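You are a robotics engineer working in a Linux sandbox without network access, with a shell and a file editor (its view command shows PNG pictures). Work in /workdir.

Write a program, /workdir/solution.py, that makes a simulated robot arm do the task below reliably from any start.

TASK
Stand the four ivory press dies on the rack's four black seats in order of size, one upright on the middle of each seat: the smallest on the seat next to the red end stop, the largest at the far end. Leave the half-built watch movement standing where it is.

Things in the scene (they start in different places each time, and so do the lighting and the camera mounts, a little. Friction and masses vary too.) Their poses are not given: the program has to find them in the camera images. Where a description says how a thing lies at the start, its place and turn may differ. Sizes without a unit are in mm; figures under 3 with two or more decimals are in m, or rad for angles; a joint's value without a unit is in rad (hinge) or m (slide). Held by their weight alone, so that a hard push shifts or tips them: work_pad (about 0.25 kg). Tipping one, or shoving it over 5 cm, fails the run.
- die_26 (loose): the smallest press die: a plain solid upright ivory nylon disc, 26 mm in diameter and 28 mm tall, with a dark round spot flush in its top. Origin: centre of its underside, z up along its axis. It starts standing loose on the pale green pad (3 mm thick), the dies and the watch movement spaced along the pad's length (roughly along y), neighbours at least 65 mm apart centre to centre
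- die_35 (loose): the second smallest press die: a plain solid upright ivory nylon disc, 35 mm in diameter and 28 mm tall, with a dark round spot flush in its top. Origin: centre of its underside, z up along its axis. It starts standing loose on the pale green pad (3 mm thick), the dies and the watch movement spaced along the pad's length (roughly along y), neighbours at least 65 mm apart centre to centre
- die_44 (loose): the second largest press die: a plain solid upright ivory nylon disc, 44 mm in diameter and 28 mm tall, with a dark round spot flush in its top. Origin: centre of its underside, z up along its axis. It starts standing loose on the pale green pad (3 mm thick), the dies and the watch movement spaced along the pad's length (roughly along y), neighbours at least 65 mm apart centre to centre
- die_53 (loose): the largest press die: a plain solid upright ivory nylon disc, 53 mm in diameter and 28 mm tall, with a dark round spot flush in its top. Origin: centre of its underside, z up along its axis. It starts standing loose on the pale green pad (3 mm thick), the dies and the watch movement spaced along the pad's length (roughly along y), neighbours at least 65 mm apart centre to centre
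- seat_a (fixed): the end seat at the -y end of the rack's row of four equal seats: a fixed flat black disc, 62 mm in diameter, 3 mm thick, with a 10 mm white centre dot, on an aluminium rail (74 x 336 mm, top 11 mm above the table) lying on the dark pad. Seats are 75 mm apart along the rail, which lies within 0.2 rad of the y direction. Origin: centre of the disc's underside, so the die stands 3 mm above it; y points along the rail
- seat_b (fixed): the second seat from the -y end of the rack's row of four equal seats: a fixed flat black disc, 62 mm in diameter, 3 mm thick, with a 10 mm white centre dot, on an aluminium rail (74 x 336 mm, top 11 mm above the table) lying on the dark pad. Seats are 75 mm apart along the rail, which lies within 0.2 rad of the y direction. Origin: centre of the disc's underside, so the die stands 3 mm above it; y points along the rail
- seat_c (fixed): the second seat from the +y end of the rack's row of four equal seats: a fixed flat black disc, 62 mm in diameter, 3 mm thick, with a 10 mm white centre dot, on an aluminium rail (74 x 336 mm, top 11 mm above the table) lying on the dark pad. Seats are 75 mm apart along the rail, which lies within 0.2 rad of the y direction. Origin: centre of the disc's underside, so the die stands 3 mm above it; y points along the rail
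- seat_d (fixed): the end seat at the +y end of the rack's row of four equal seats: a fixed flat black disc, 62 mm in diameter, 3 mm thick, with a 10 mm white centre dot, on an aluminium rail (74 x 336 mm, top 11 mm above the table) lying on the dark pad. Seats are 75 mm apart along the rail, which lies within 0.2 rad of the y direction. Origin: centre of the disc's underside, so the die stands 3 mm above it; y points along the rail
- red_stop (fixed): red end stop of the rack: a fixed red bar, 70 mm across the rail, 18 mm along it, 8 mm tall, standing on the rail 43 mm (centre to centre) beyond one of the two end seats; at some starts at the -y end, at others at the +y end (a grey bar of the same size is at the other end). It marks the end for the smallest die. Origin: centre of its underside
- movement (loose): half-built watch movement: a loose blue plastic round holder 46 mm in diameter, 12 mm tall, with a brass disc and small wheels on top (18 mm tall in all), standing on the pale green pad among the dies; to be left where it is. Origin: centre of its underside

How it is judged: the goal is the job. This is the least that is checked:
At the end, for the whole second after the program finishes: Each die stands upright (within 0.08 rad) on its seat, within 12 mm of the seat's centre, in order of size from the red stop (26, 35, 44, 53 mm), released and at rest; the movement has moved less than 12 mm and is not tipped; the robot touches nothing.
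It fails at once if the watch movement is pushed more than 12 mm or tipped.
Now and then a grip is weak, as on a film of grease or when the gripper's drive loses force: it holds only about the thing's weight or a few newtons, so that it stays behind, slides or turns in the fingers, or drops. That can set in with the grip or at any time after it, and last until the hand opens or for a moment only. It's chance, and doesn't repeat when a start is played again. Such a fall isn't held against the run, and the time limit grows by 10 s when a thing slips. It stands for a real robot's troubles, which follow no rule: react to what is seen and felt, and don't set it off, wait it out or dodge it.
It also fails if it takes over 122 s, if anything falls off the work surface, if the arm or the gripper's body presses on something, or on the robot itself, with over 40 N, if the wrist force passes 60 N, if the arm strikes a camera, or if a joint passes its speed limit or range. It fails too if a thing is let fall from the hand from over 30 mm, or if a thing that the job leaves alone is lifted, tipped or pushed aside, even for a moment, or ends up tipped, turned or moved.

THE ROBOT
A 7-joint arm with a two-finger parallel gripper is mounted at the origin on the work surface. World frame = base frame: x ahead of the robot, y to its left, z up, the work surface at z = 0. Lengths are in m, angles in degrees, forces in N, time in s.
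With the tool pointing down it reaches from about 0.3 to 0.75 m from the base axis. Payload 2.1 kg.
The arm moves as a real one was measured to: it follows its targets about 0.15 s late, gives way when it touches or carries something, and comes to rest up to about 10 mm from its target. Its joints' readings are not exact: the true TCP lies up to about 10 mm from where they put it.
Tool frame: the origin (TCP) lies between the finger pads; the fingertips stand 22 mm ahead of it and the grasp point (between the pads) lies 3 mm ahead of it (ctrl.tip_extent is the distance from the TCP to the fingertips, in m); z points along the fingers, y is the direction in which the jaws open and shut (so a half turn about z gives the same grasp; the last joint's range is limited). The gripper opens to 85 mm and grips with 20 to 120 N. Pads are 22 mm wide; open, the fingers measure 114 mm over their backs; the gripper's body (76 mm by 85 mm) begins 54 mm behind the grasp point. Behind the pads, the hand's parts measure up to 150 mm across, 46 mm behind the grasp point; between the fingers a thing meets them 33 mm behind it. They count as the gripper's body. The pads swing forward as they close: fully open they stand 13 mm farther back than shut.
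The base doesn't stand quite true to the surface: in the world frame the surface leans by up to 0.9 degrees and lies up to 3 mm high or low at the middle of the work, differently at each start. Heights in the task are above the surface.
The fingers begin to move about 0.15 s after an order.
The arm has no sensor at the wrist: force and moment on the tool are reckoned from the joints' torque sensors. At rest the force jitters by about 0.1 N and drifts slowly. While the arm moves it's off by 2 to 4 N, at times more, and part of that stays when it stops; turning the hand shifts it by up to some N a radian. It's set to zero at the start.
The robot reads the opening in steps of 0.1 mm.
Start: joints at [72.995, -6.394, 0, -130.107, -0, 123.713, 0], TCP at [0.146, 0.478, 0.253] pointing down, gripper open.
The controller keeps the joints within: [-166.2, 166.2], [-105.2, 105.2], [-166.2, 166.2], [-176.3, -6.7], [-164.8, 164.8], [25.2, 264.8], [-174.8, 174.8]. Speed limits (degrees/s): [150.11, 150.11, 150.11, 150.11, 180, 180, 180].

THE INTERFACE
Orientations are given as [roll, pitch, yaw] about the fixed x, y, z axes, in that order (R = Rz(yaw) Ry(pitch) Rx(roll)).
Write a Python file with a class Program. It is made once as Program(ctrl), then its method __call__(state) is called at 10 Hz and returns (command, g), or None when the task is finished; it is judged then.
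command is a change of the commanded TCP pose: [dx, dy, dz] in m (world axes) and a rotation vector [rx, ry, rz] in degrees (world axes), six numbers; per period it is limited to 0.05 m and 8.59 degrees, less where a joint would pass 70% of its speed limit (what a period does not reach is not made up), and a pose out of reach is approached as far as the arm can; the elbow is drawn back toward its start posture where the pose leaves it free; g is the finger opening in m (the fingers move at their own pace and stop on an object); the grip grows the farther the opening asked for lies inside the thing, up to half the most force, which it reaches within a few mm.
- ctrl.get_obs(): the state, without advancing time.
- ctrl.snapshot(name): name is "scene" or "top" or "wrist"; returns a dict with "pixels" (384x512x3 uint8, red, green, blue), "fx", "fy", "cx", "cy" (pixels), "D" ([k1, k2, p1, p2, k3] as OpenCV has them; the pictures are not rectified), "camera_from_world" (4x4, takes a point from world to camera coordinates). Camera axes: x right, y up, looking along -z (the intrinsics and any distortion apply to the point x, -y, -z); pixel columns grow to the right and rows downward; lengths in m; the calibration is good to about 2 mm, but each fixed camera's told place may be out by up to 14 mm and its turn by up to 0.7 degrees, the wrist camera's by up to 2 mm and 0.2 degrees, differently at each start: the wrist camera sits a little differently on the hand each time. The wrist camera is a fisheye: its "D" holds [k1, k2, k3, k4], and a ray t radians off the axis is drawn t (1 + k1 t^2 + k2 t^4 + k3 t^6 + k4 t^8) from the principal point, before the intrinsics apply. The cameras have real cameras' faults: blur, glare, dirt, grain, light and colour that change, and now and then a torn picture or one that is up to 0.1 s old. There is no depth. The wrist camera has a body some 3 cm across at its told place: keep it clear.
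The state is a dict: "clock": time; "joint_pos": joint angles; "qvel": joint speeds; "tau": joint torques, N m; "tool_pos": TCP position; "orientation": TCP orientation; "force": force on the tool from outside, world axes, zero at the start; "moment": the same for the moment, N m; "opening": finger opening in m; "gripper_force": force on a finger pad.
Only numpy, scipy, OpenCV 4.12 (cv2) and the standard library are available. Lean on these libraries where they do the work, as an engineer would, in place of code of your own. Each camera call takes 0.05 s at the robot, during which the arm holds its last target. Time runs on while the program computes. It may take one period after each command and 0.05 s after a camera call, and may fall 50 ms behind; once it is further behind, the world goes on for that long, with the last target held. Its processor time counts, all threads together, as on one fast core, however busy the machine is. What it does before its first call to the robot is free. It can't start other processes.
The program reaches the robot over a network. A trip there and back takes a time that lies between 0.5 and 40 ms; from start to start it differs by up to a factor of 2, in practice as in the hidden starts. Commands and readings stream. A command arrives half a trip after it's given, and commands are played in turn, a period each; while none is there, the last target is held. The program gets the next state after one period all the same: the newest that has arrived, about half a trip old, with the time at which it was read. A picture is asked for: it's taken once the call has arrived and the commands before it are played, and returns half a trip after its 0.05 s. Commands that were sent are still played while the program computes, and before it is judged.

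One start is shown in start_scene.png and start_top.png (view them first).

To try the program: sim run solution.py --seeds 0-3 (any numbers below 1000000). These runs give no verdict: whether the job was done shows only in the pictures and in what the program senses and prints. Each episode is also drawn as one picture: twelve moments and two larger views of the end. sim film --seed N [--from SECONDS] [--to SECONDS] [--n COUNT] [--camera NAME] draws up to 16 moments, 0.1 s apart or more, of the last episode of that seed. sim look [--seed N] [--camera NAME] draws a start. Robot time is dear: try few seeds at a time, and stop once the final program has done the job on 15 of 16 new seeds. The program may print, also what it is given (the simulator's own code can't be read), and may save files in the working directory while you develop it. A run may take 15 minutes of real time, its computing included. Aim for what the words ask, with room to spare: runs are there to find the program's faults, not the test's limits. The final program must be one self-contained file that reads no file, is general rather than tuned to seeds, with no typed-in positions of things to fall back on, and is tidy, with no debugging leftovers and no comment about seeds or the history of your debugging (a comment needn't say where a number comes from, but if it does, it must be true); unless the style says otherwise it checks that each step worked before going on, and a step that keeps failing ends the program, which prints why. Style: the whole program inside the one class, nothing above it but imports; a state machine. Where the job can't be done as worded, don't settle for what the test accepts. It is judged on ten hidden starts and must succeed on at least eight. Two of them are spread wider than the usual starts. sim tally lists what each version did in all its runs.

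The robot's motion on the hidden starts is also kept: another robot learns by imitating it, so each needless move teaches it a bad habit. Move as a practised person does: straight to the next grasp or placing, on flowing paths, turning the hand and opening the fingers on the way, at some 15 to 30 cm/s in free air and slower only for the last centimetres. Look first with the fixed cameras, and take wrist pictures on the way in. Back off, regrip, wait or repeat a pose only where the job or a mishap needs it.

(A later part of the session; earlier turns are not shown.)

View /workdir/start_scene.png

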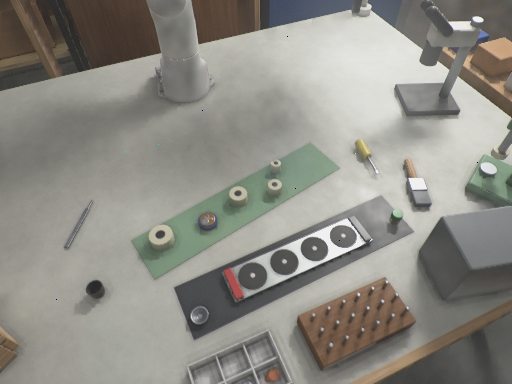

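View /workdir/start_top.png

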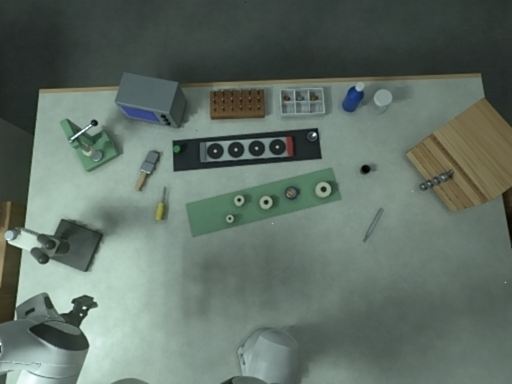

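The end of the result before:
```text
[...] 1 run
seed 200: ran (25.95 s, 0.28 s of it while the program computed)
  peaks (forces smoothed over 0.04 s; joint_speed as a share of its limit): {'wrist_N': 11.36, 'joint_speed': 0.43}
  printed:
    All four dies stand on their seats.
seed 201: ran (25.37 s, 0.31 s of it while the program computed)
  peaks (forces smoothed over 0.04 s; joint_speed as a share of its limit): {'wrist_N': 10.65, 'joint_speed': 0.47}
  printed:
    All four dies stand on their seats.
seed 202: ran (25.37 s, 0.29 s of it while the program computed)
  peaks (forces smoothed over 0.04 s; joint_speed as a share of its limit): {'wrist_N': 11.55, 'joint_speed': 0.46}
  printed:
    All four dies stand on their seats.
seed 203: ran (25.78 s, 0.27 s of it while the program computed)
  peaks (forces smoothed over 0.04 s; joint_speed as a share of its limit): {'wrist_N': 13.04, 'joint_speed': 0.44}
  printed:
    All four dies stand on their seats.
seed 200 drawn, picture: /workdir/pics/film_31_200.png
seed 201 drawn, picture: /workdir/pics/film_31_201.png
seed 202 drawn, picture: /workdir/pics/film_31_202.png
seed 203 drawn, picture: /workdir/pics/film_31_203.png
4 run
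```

```bash
cd /workdir && ls -la solution.py pics | tail -12 && md5sum solution.py && sim run solution.py --seeds 204-207
```

View /workdir/pics/film_31_200.png

```text
-rw-r--r-- 1 agent agent  228552 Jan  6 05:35 look_23.png
-rw-r--r-- 1 agent agent  236393 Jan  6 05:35 look_24.png
-rw-r--r-- 1 agent agent  248117 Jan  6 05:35 look_3.png
-rw-r--r-- 1 agent agent  240597 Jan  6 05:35 look_4.png
-rw-r--r-- 1 agent agent  222628 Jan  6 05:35 look_5.png
-rw-r--r-- 1 agent agent  241716 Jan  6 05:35 look_6.png
-rw-r--r-- 1 agent agent  217421 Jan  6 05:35 look_7.png
-rw-r--r-- 1 agent agent  242556 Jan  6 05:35 look_8.png
-rw-r--r-- 1 agent agent  222764 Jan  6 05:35 look_9.png
-rw-r--r-- 1 agent agent 1470685 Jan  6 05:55 part_0_30.png
-rw-r--r-- 1 agent agent 1533524 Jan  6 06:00 part_1_31.png
-rw-r--r-- 1 agent agent 1565571 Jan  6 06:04 part_2_33.png
6aa8cf58e9f865f535bc762a35801c51  solution.py
seed 204: ran (25.28 s, 0.27 s of it while the program computed)
  peaks (forces smoothed over 0.04 s; joint_speed as a share of its limit): {'wrist_N': 11.43, 'joint_speed': 0.42}
  printed:
    All four dies stand on their seats.
seed 205: ran (28.09 s, 0.28 s of it while the program computed)
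  peaks (forces smoothed over 0.04 s; joint_speed as a share of its limit): {'wrist_N': 9.24, 'joint_speed': 0.35}
  printed:
    All four dies stand on their seats.
seed 206: ran (26.46 s, 0.28 s of it while the program computed)
  peaks (forces smoothed over 0.04 s; joint_speed as a share of its limit): {'wrist_N': 12.31, 'joint_speed': 0.4}
  printed:
    All four dies stand on their seats.
seed 207: ran (25.68 s, 0.27 s of it while the program computed)
  peaks (forces smoothed over 0.04 s; joint_speed as a share of its limit): {'wrist_N': 9.28, 'joint_speed': 0.4}
  printed:
    All four dies stand on their seats.
seed 204 drawn, picture: /workdir/pics/film_35_204.png
seed 205 drawn, picture: /workdir/pics/film_35_205.png
seed 206 drawn, picture: /workdir/pics/film_35_206.png
seed 207 drawn, picture: /workdir/pics/film_35_207.png
4 run
```

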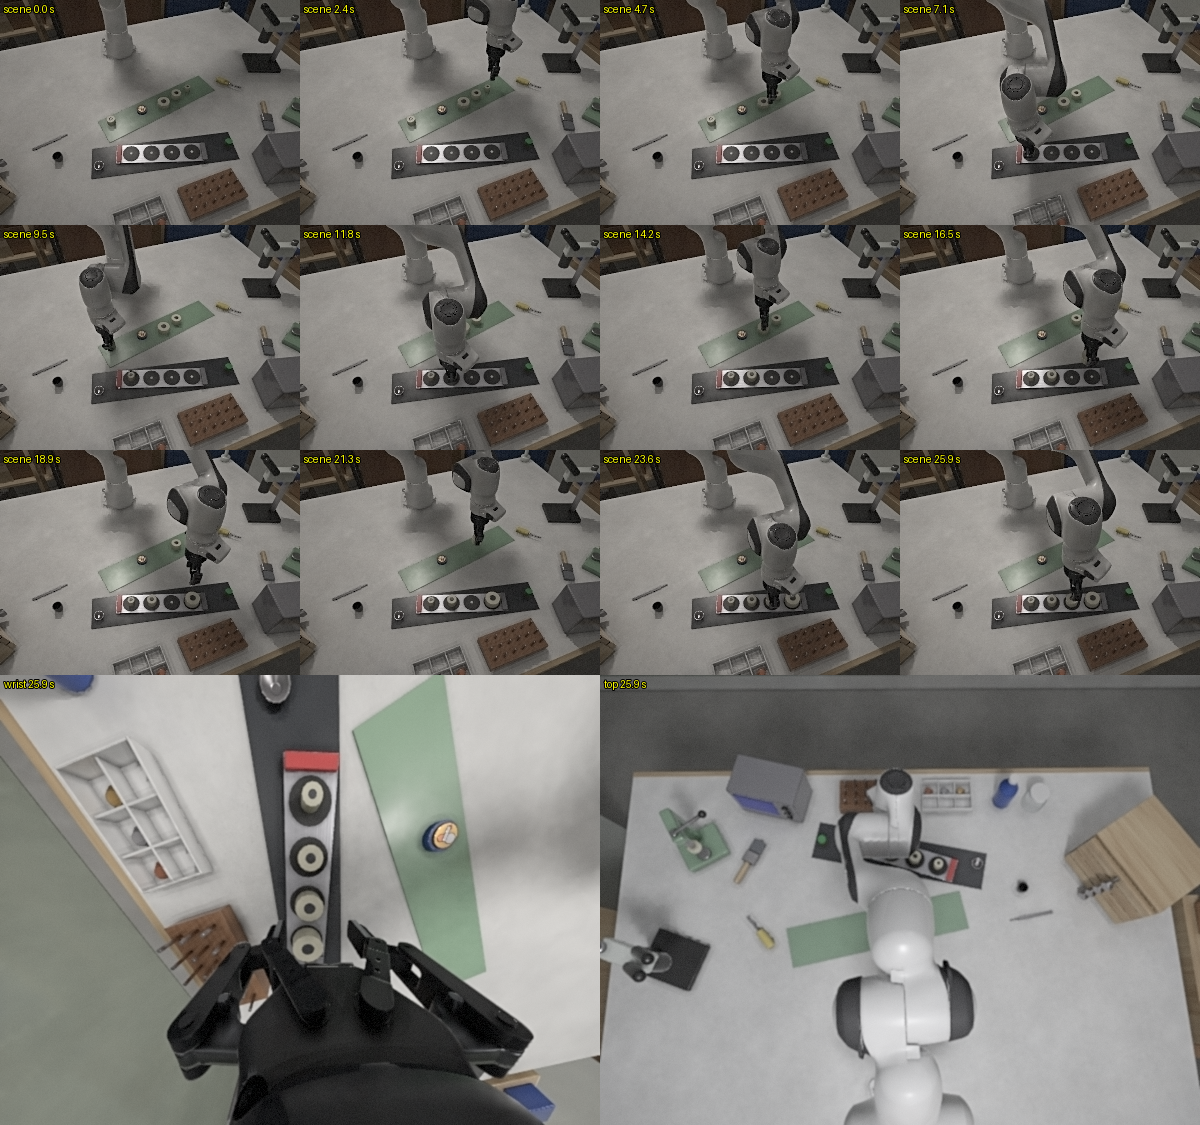

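```bash
cd /workdir && sim run solution.py --seeds 208-211 && cat > mont.py <<'E'
import sys,glob,cv2,numpy as np
rows=[]
for s in sys.argv[2:]:
    f=sorted(glob.glob(f'pics/film_*_{s}.png'))[-1]
    im=cv2.imread(f)
    a=cv2.resize(im[0:225,0:300],(533,400),interpolation=cv2.INTER_CUBIC)
    b=cv2.resize(im[450:675,900:1200],(533,400),interpolation=cv2.INTER_CUBIC)
    c=im[675:1075,50:550]
    r=np.hstack([a,b,c]); cv2.putText(r,s,(200,30),0,1,(0,255,255),2); rows.append(r)
cv2.imwrite(sys.argv[1],np.vstack(rows))
E
python mont.py m1.png 201 202 203; python mont.py m2.png 204 205 206 207; python mont.py m3.png 208 209 210 211
```

View /workdir/m1.png

View /workdir/m2.png

View /workdir/m3.png

```text
seed 208: ran (24.98 s, 0.28 s of it while the program computed)
  peaks (forces smoothed over 0.04 s; joint_speed as a share of its limit): {'wrist_N': 9.55, 'joint_speed': 0.41}
  printed:
    All four dies stand on their seats.
seed 209: ran (25.21 s, 0.28 s of it while the program computed)
  peaks (forces smoothed over 0.04 s; joint_speed as a share of its limit): {'wrist_N': 8.32, 'joint_speed': 0.48}
  printed:
    All four dies stand on their seats.
seed 210: ran (24.62 s, 0.27 s of it while the program computed)
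  peaks (forces smoothed over 0.04 s; joint_speed as a share of its limit): {'wrist_N': 10.6, 'joint_speed': 0.39}
  printed:
    All four dies stand on their seats.
seed 211: ran (23.4 s, 0.28 s of it while the program computed)
  peaks (forces smoothed over 0.04 s; joint_speed as a share of its limit): {'wrist_N': 8.87, 'joint_speed': 0.46}
  printed:
    All four dies stand on their seats.
seed 208 drawn, picture: /workdir/pics/film_39_208.png
seed 209 drawn, picture: /workdir/pics/film_39_209.png
seed 210 drawn, picture: /workdir/pics/film_39_210.png
seed 211 drawn, picture: /workdir/pics/film_39_211.png
4 run
```

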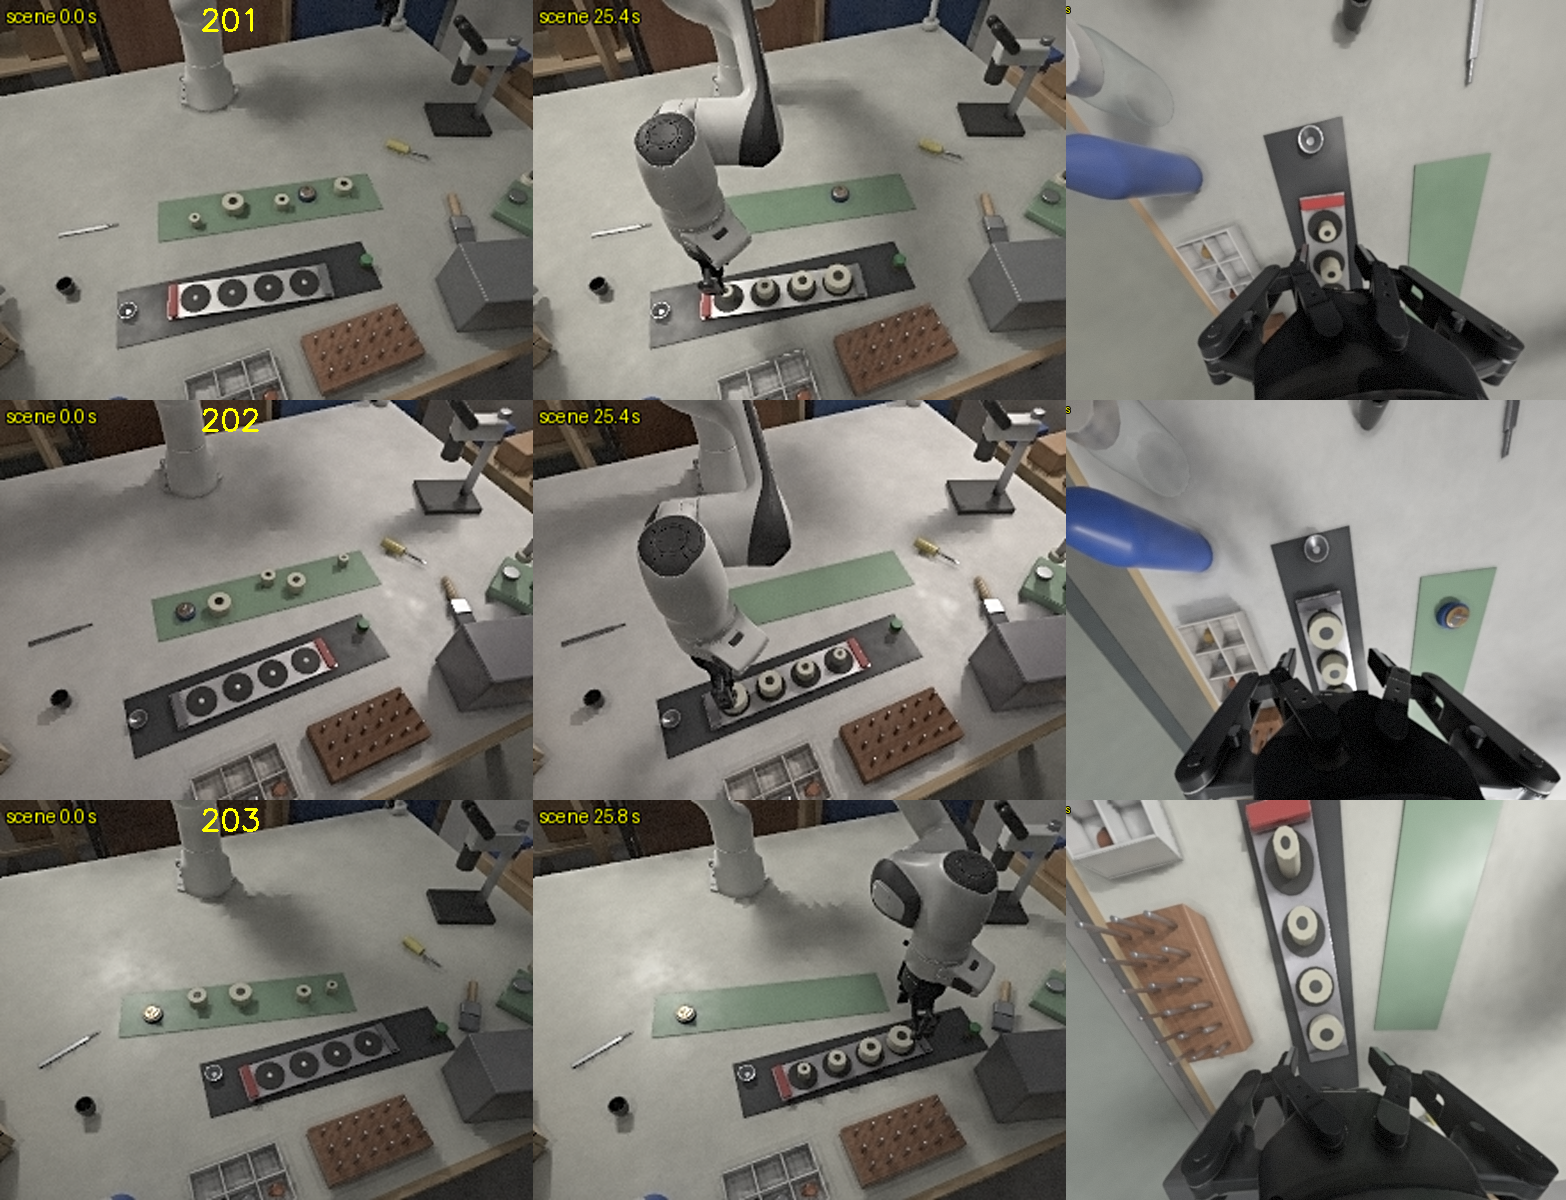

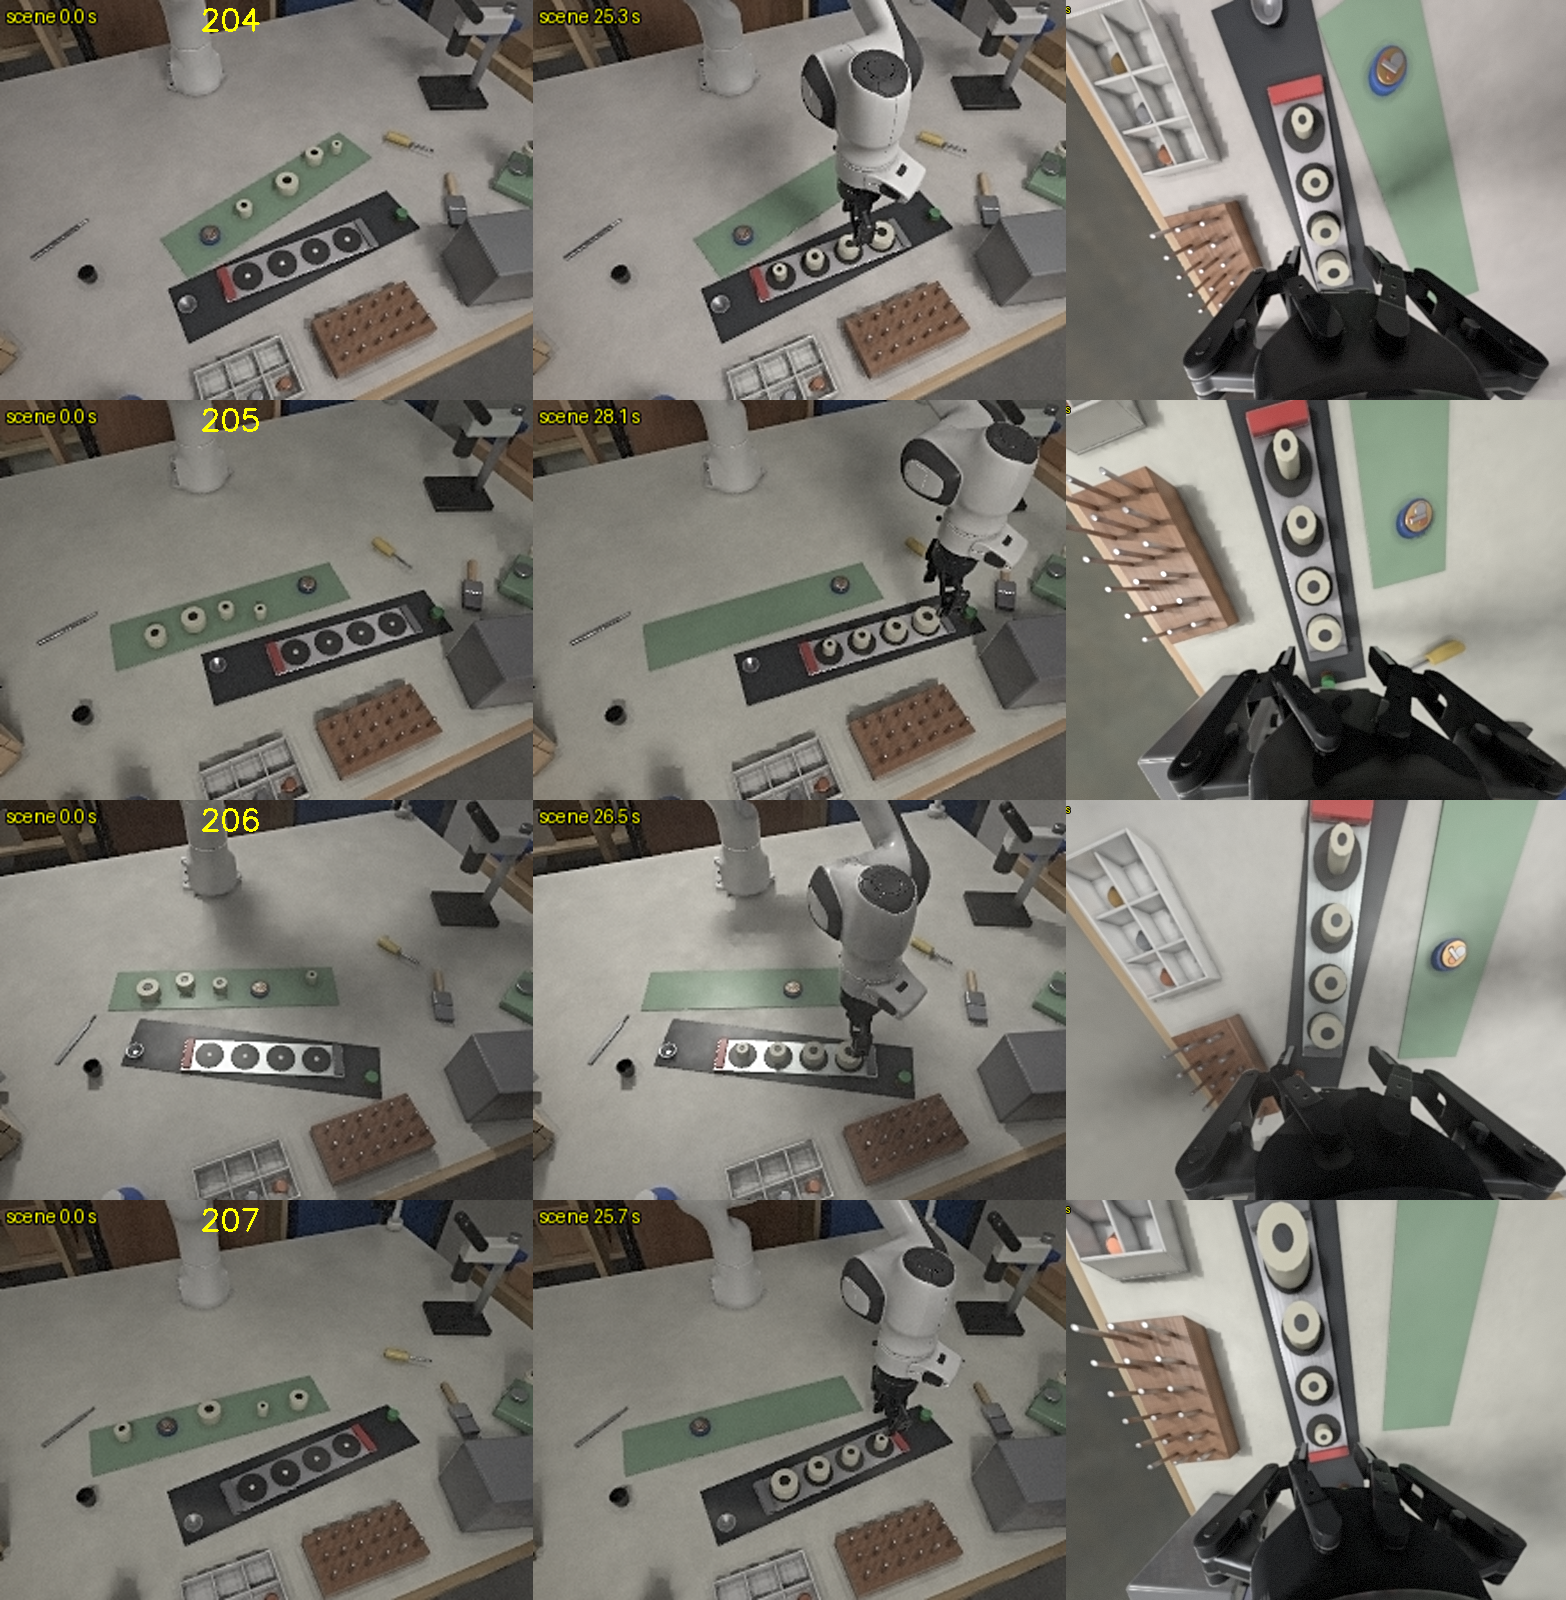

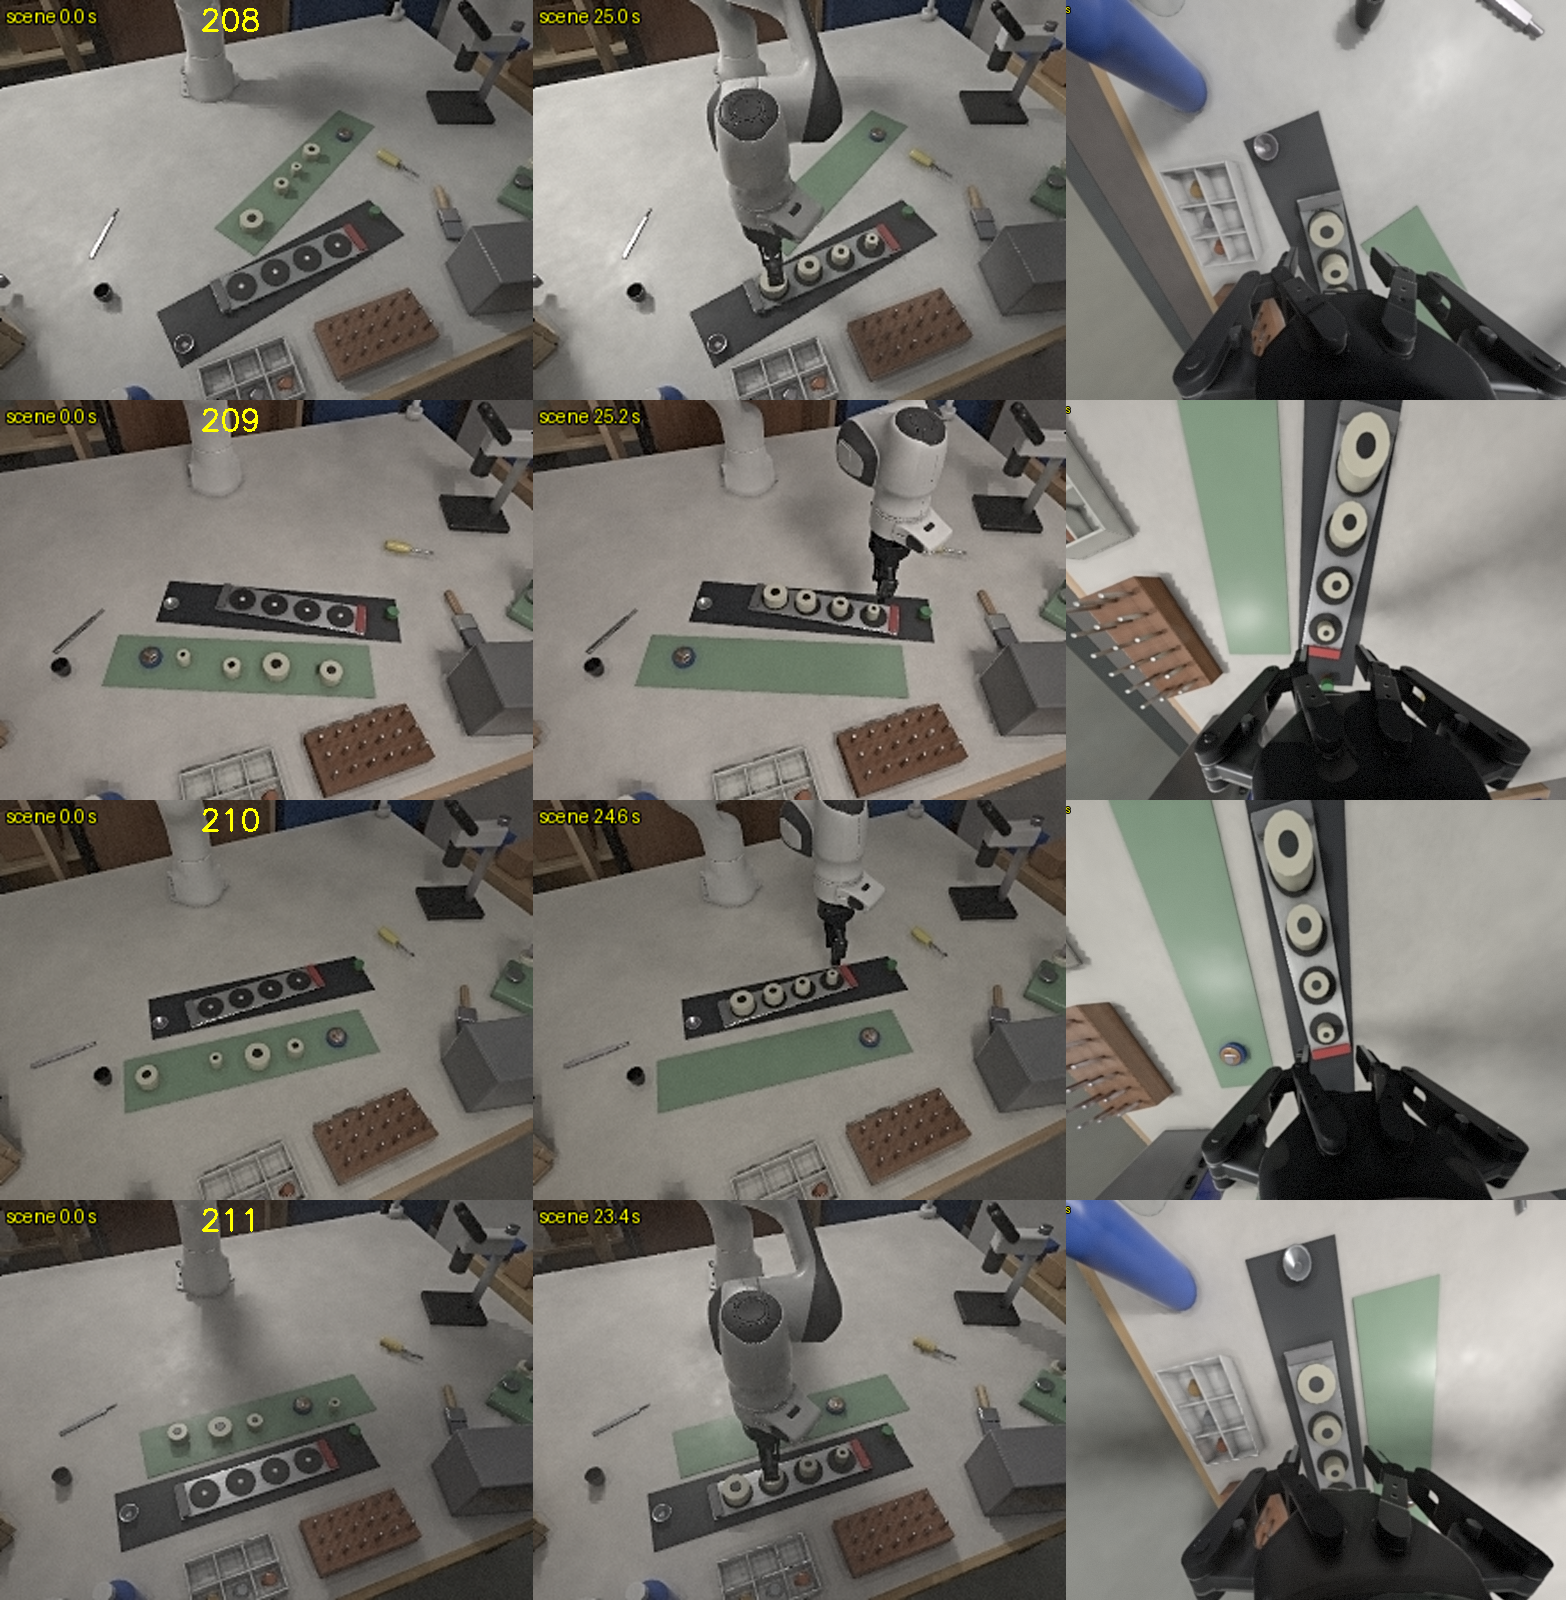

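```bash
cd /workdir && sim run solution.py --seeds 212-215 && python mont.py m4.png 212 213 214 215; sim tally; md5sum solution.py
```

View /workdir/m4.png

```text
seed 212: ran (24.82 s, 0.28 s of it while the program computed)
  peaks (forces smoothed over 0.04 s; joint_speed as a share of its limit): {'wrist_N': 10.43, 'joint_speed': 0.43}
  printed:
    All four dies stand on their seats.
seed 213: ran (25.97 s, 0.28 s of it while the program computed)
  peaks (forces smoothed over 0.04 s; joint_speed as a share of its limit): {'wrist_N': 10.99, 'joint_speed': 0.4}
  printed:
    All four dies stand on their seats.
seed 214: ran (23.5 s, 0.28 s of it while the program computed)
  peaks (forces smoothed over 0.04 s; joint_speed as a share of its limit): {'wrist_N': 10.79, 'joint_speed': 0.44}
  printed:
    All four dies stand on their seats.
seed 215: ran (24.54 s, 0.28 s of it while the program computed)
  peaks (forces smoothed over 0.04 s; joint_speed as a share of its limit): {'wrist_N': 9.74, 'joint_speed': 0.41}
  printed:
    All four dies stand on their seats.
seed 212 drawn, picture: /workdir/pics/film_43_212.png
seed 213 drawn, picture: /workdir/pics/film_43_213.png
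seed 214 drawn, picture: /workdir/pics/film_43_214.png
seed 215 drawn, picture: /workdir/pics/film_43_215.png
4 run
version 1, probe.py: 1 runs, on seeds 0; peak wrist force 1 N, highest fall 0 mm, largest shift of a thing to be left alone 0 mm
version 2, dev.py: 1 runs, on seeds 0; peak wrist force 10 N, highest fall 0 mm, largest shift of a thing to be left alone 6 mm
version 3, dev.py: 2 runs, on seeds 7,11; peak wrist force 10 N, highest fall 0 mm, largest shift of a thing to be left alone 0 mm
version 4, dev.py: 1 runs, on seeds 11; peak wrist force 13 N, highest fall 0 mm, largest shift of a thing to be left alone 0 mm
version 5, dev.py: 4 runs, on seeds 1-4; peak wrist force 11 N, highest fall 0 mm, largest shift of a thing to be left alone 0 mm
version 6, dev.py: 6 runs, on seeds 20-25; peak wrist force 20 N, highest fall 0 mm, largest shift of a thing to be left alone 0 mm
version 7, dev.py: 3 runs, on seeds 30-32; peak wrist force 11 N, highest fall 44 mm, largest shift of a thing to be left alone 0 mm
version 8, dev.py: 3 runs, on seeds 30-32; peak wrist force 11 N, highest fall 57 mm, largest shift of a thing to be left alone 3 mm
version 9, dev.py: 4 runs, on seeds 30-31,33-34; peak wrist force 28 N, highest fall 56 mm, largest shift of a thing to be left alone 0 mm
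version 10, dev.py: 1 runs, on seeds 35; peak wrist force 34 N, highest fall 8 mm, largest shift of a thing to be left alone 0 mm
version 11, dev.py: 1 runs, on seeds 35; peak wrist force 15 N, highest fall 8 mm, largest shift of a thing to be left alone 0 mm
version 12, solution.py as it stands: 16 runs, on seeds 200-215; peak wrist force 13 N, highest fall 0 mm, largest shift of a thing to be left alone 0 mm
6aa8cf58e9f865f535bc762a35801c51  solution.py
```

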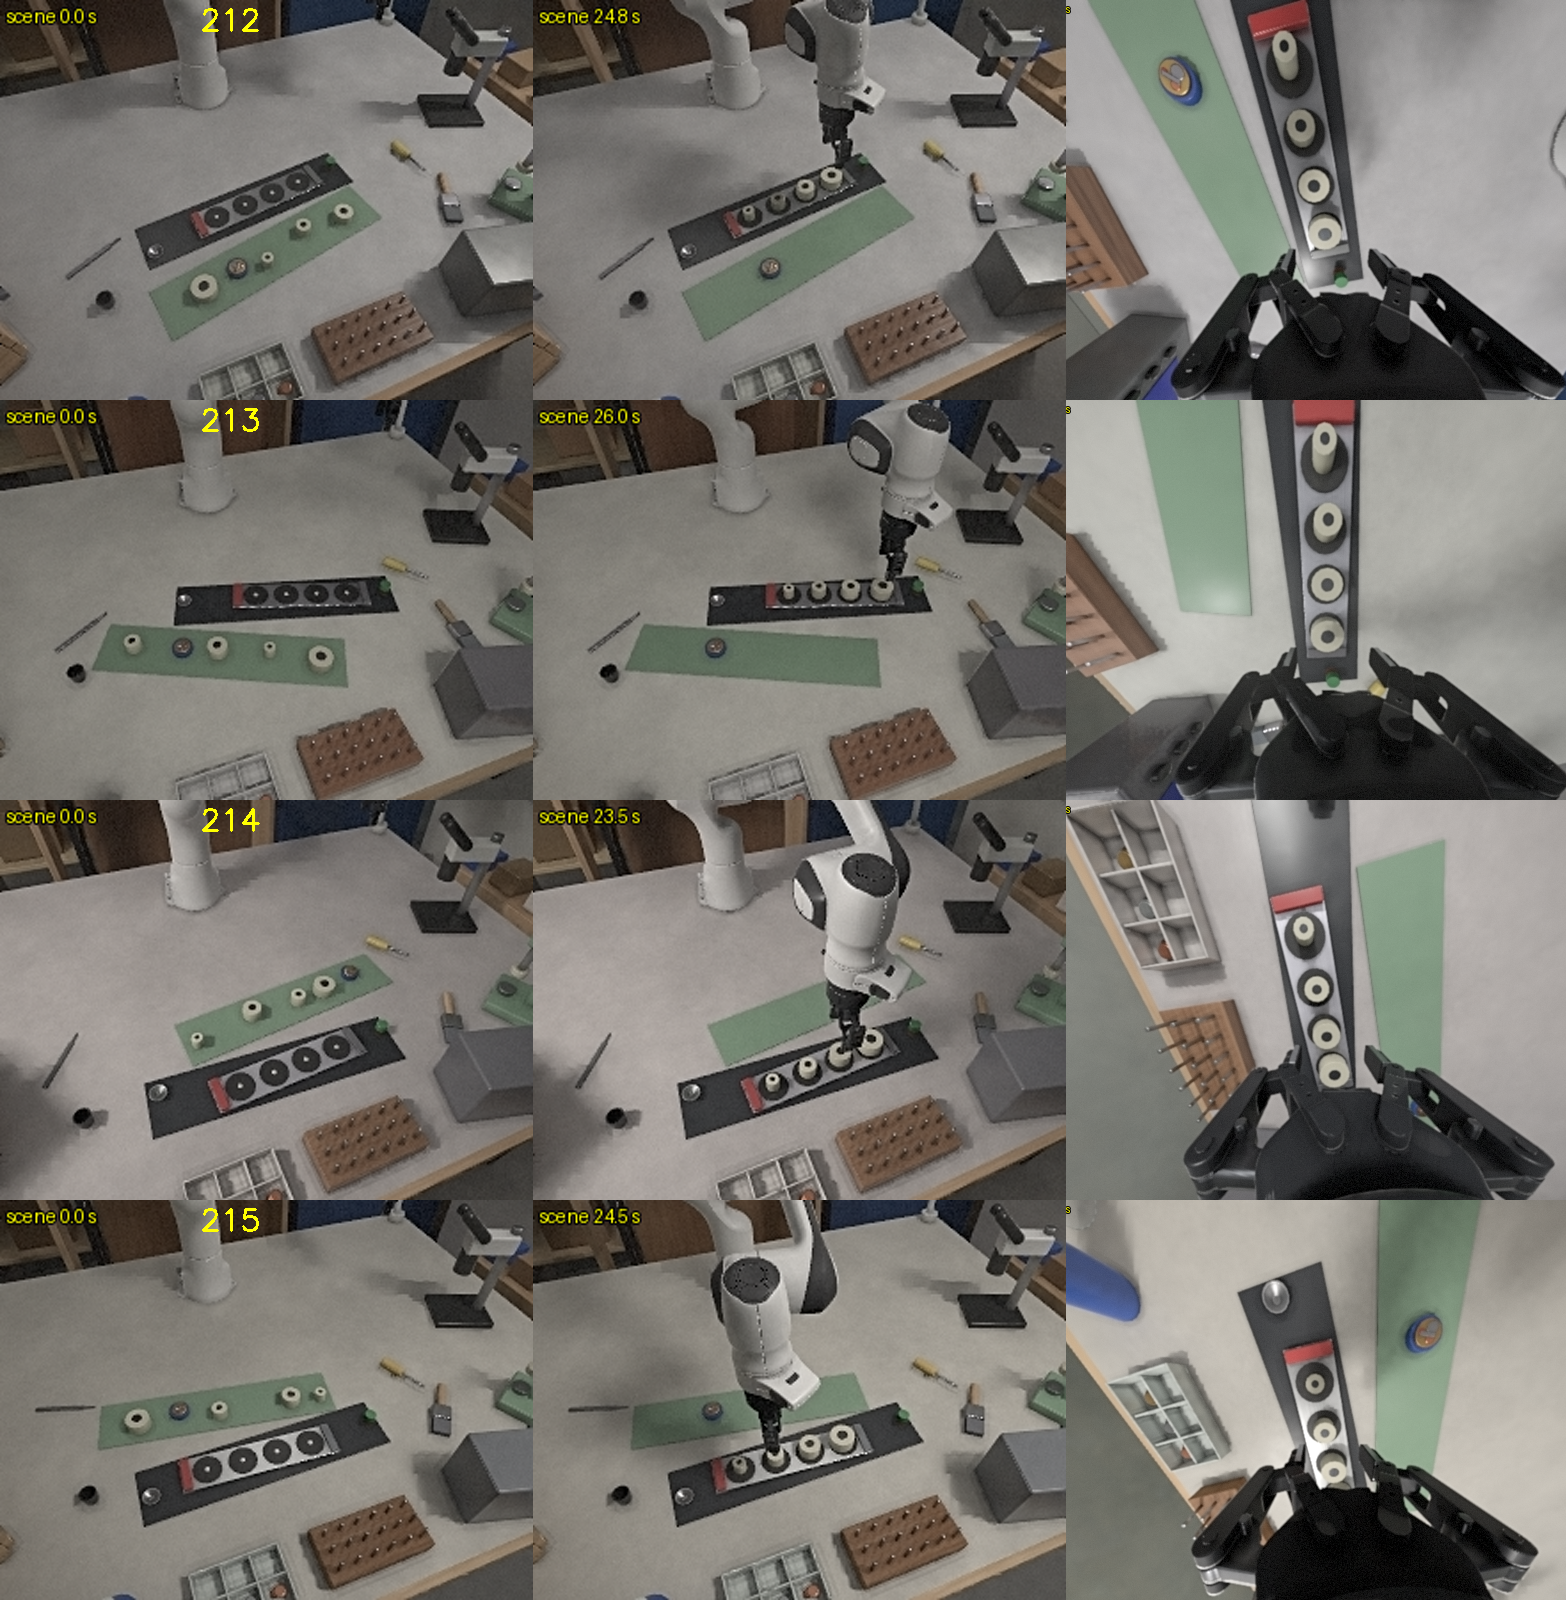

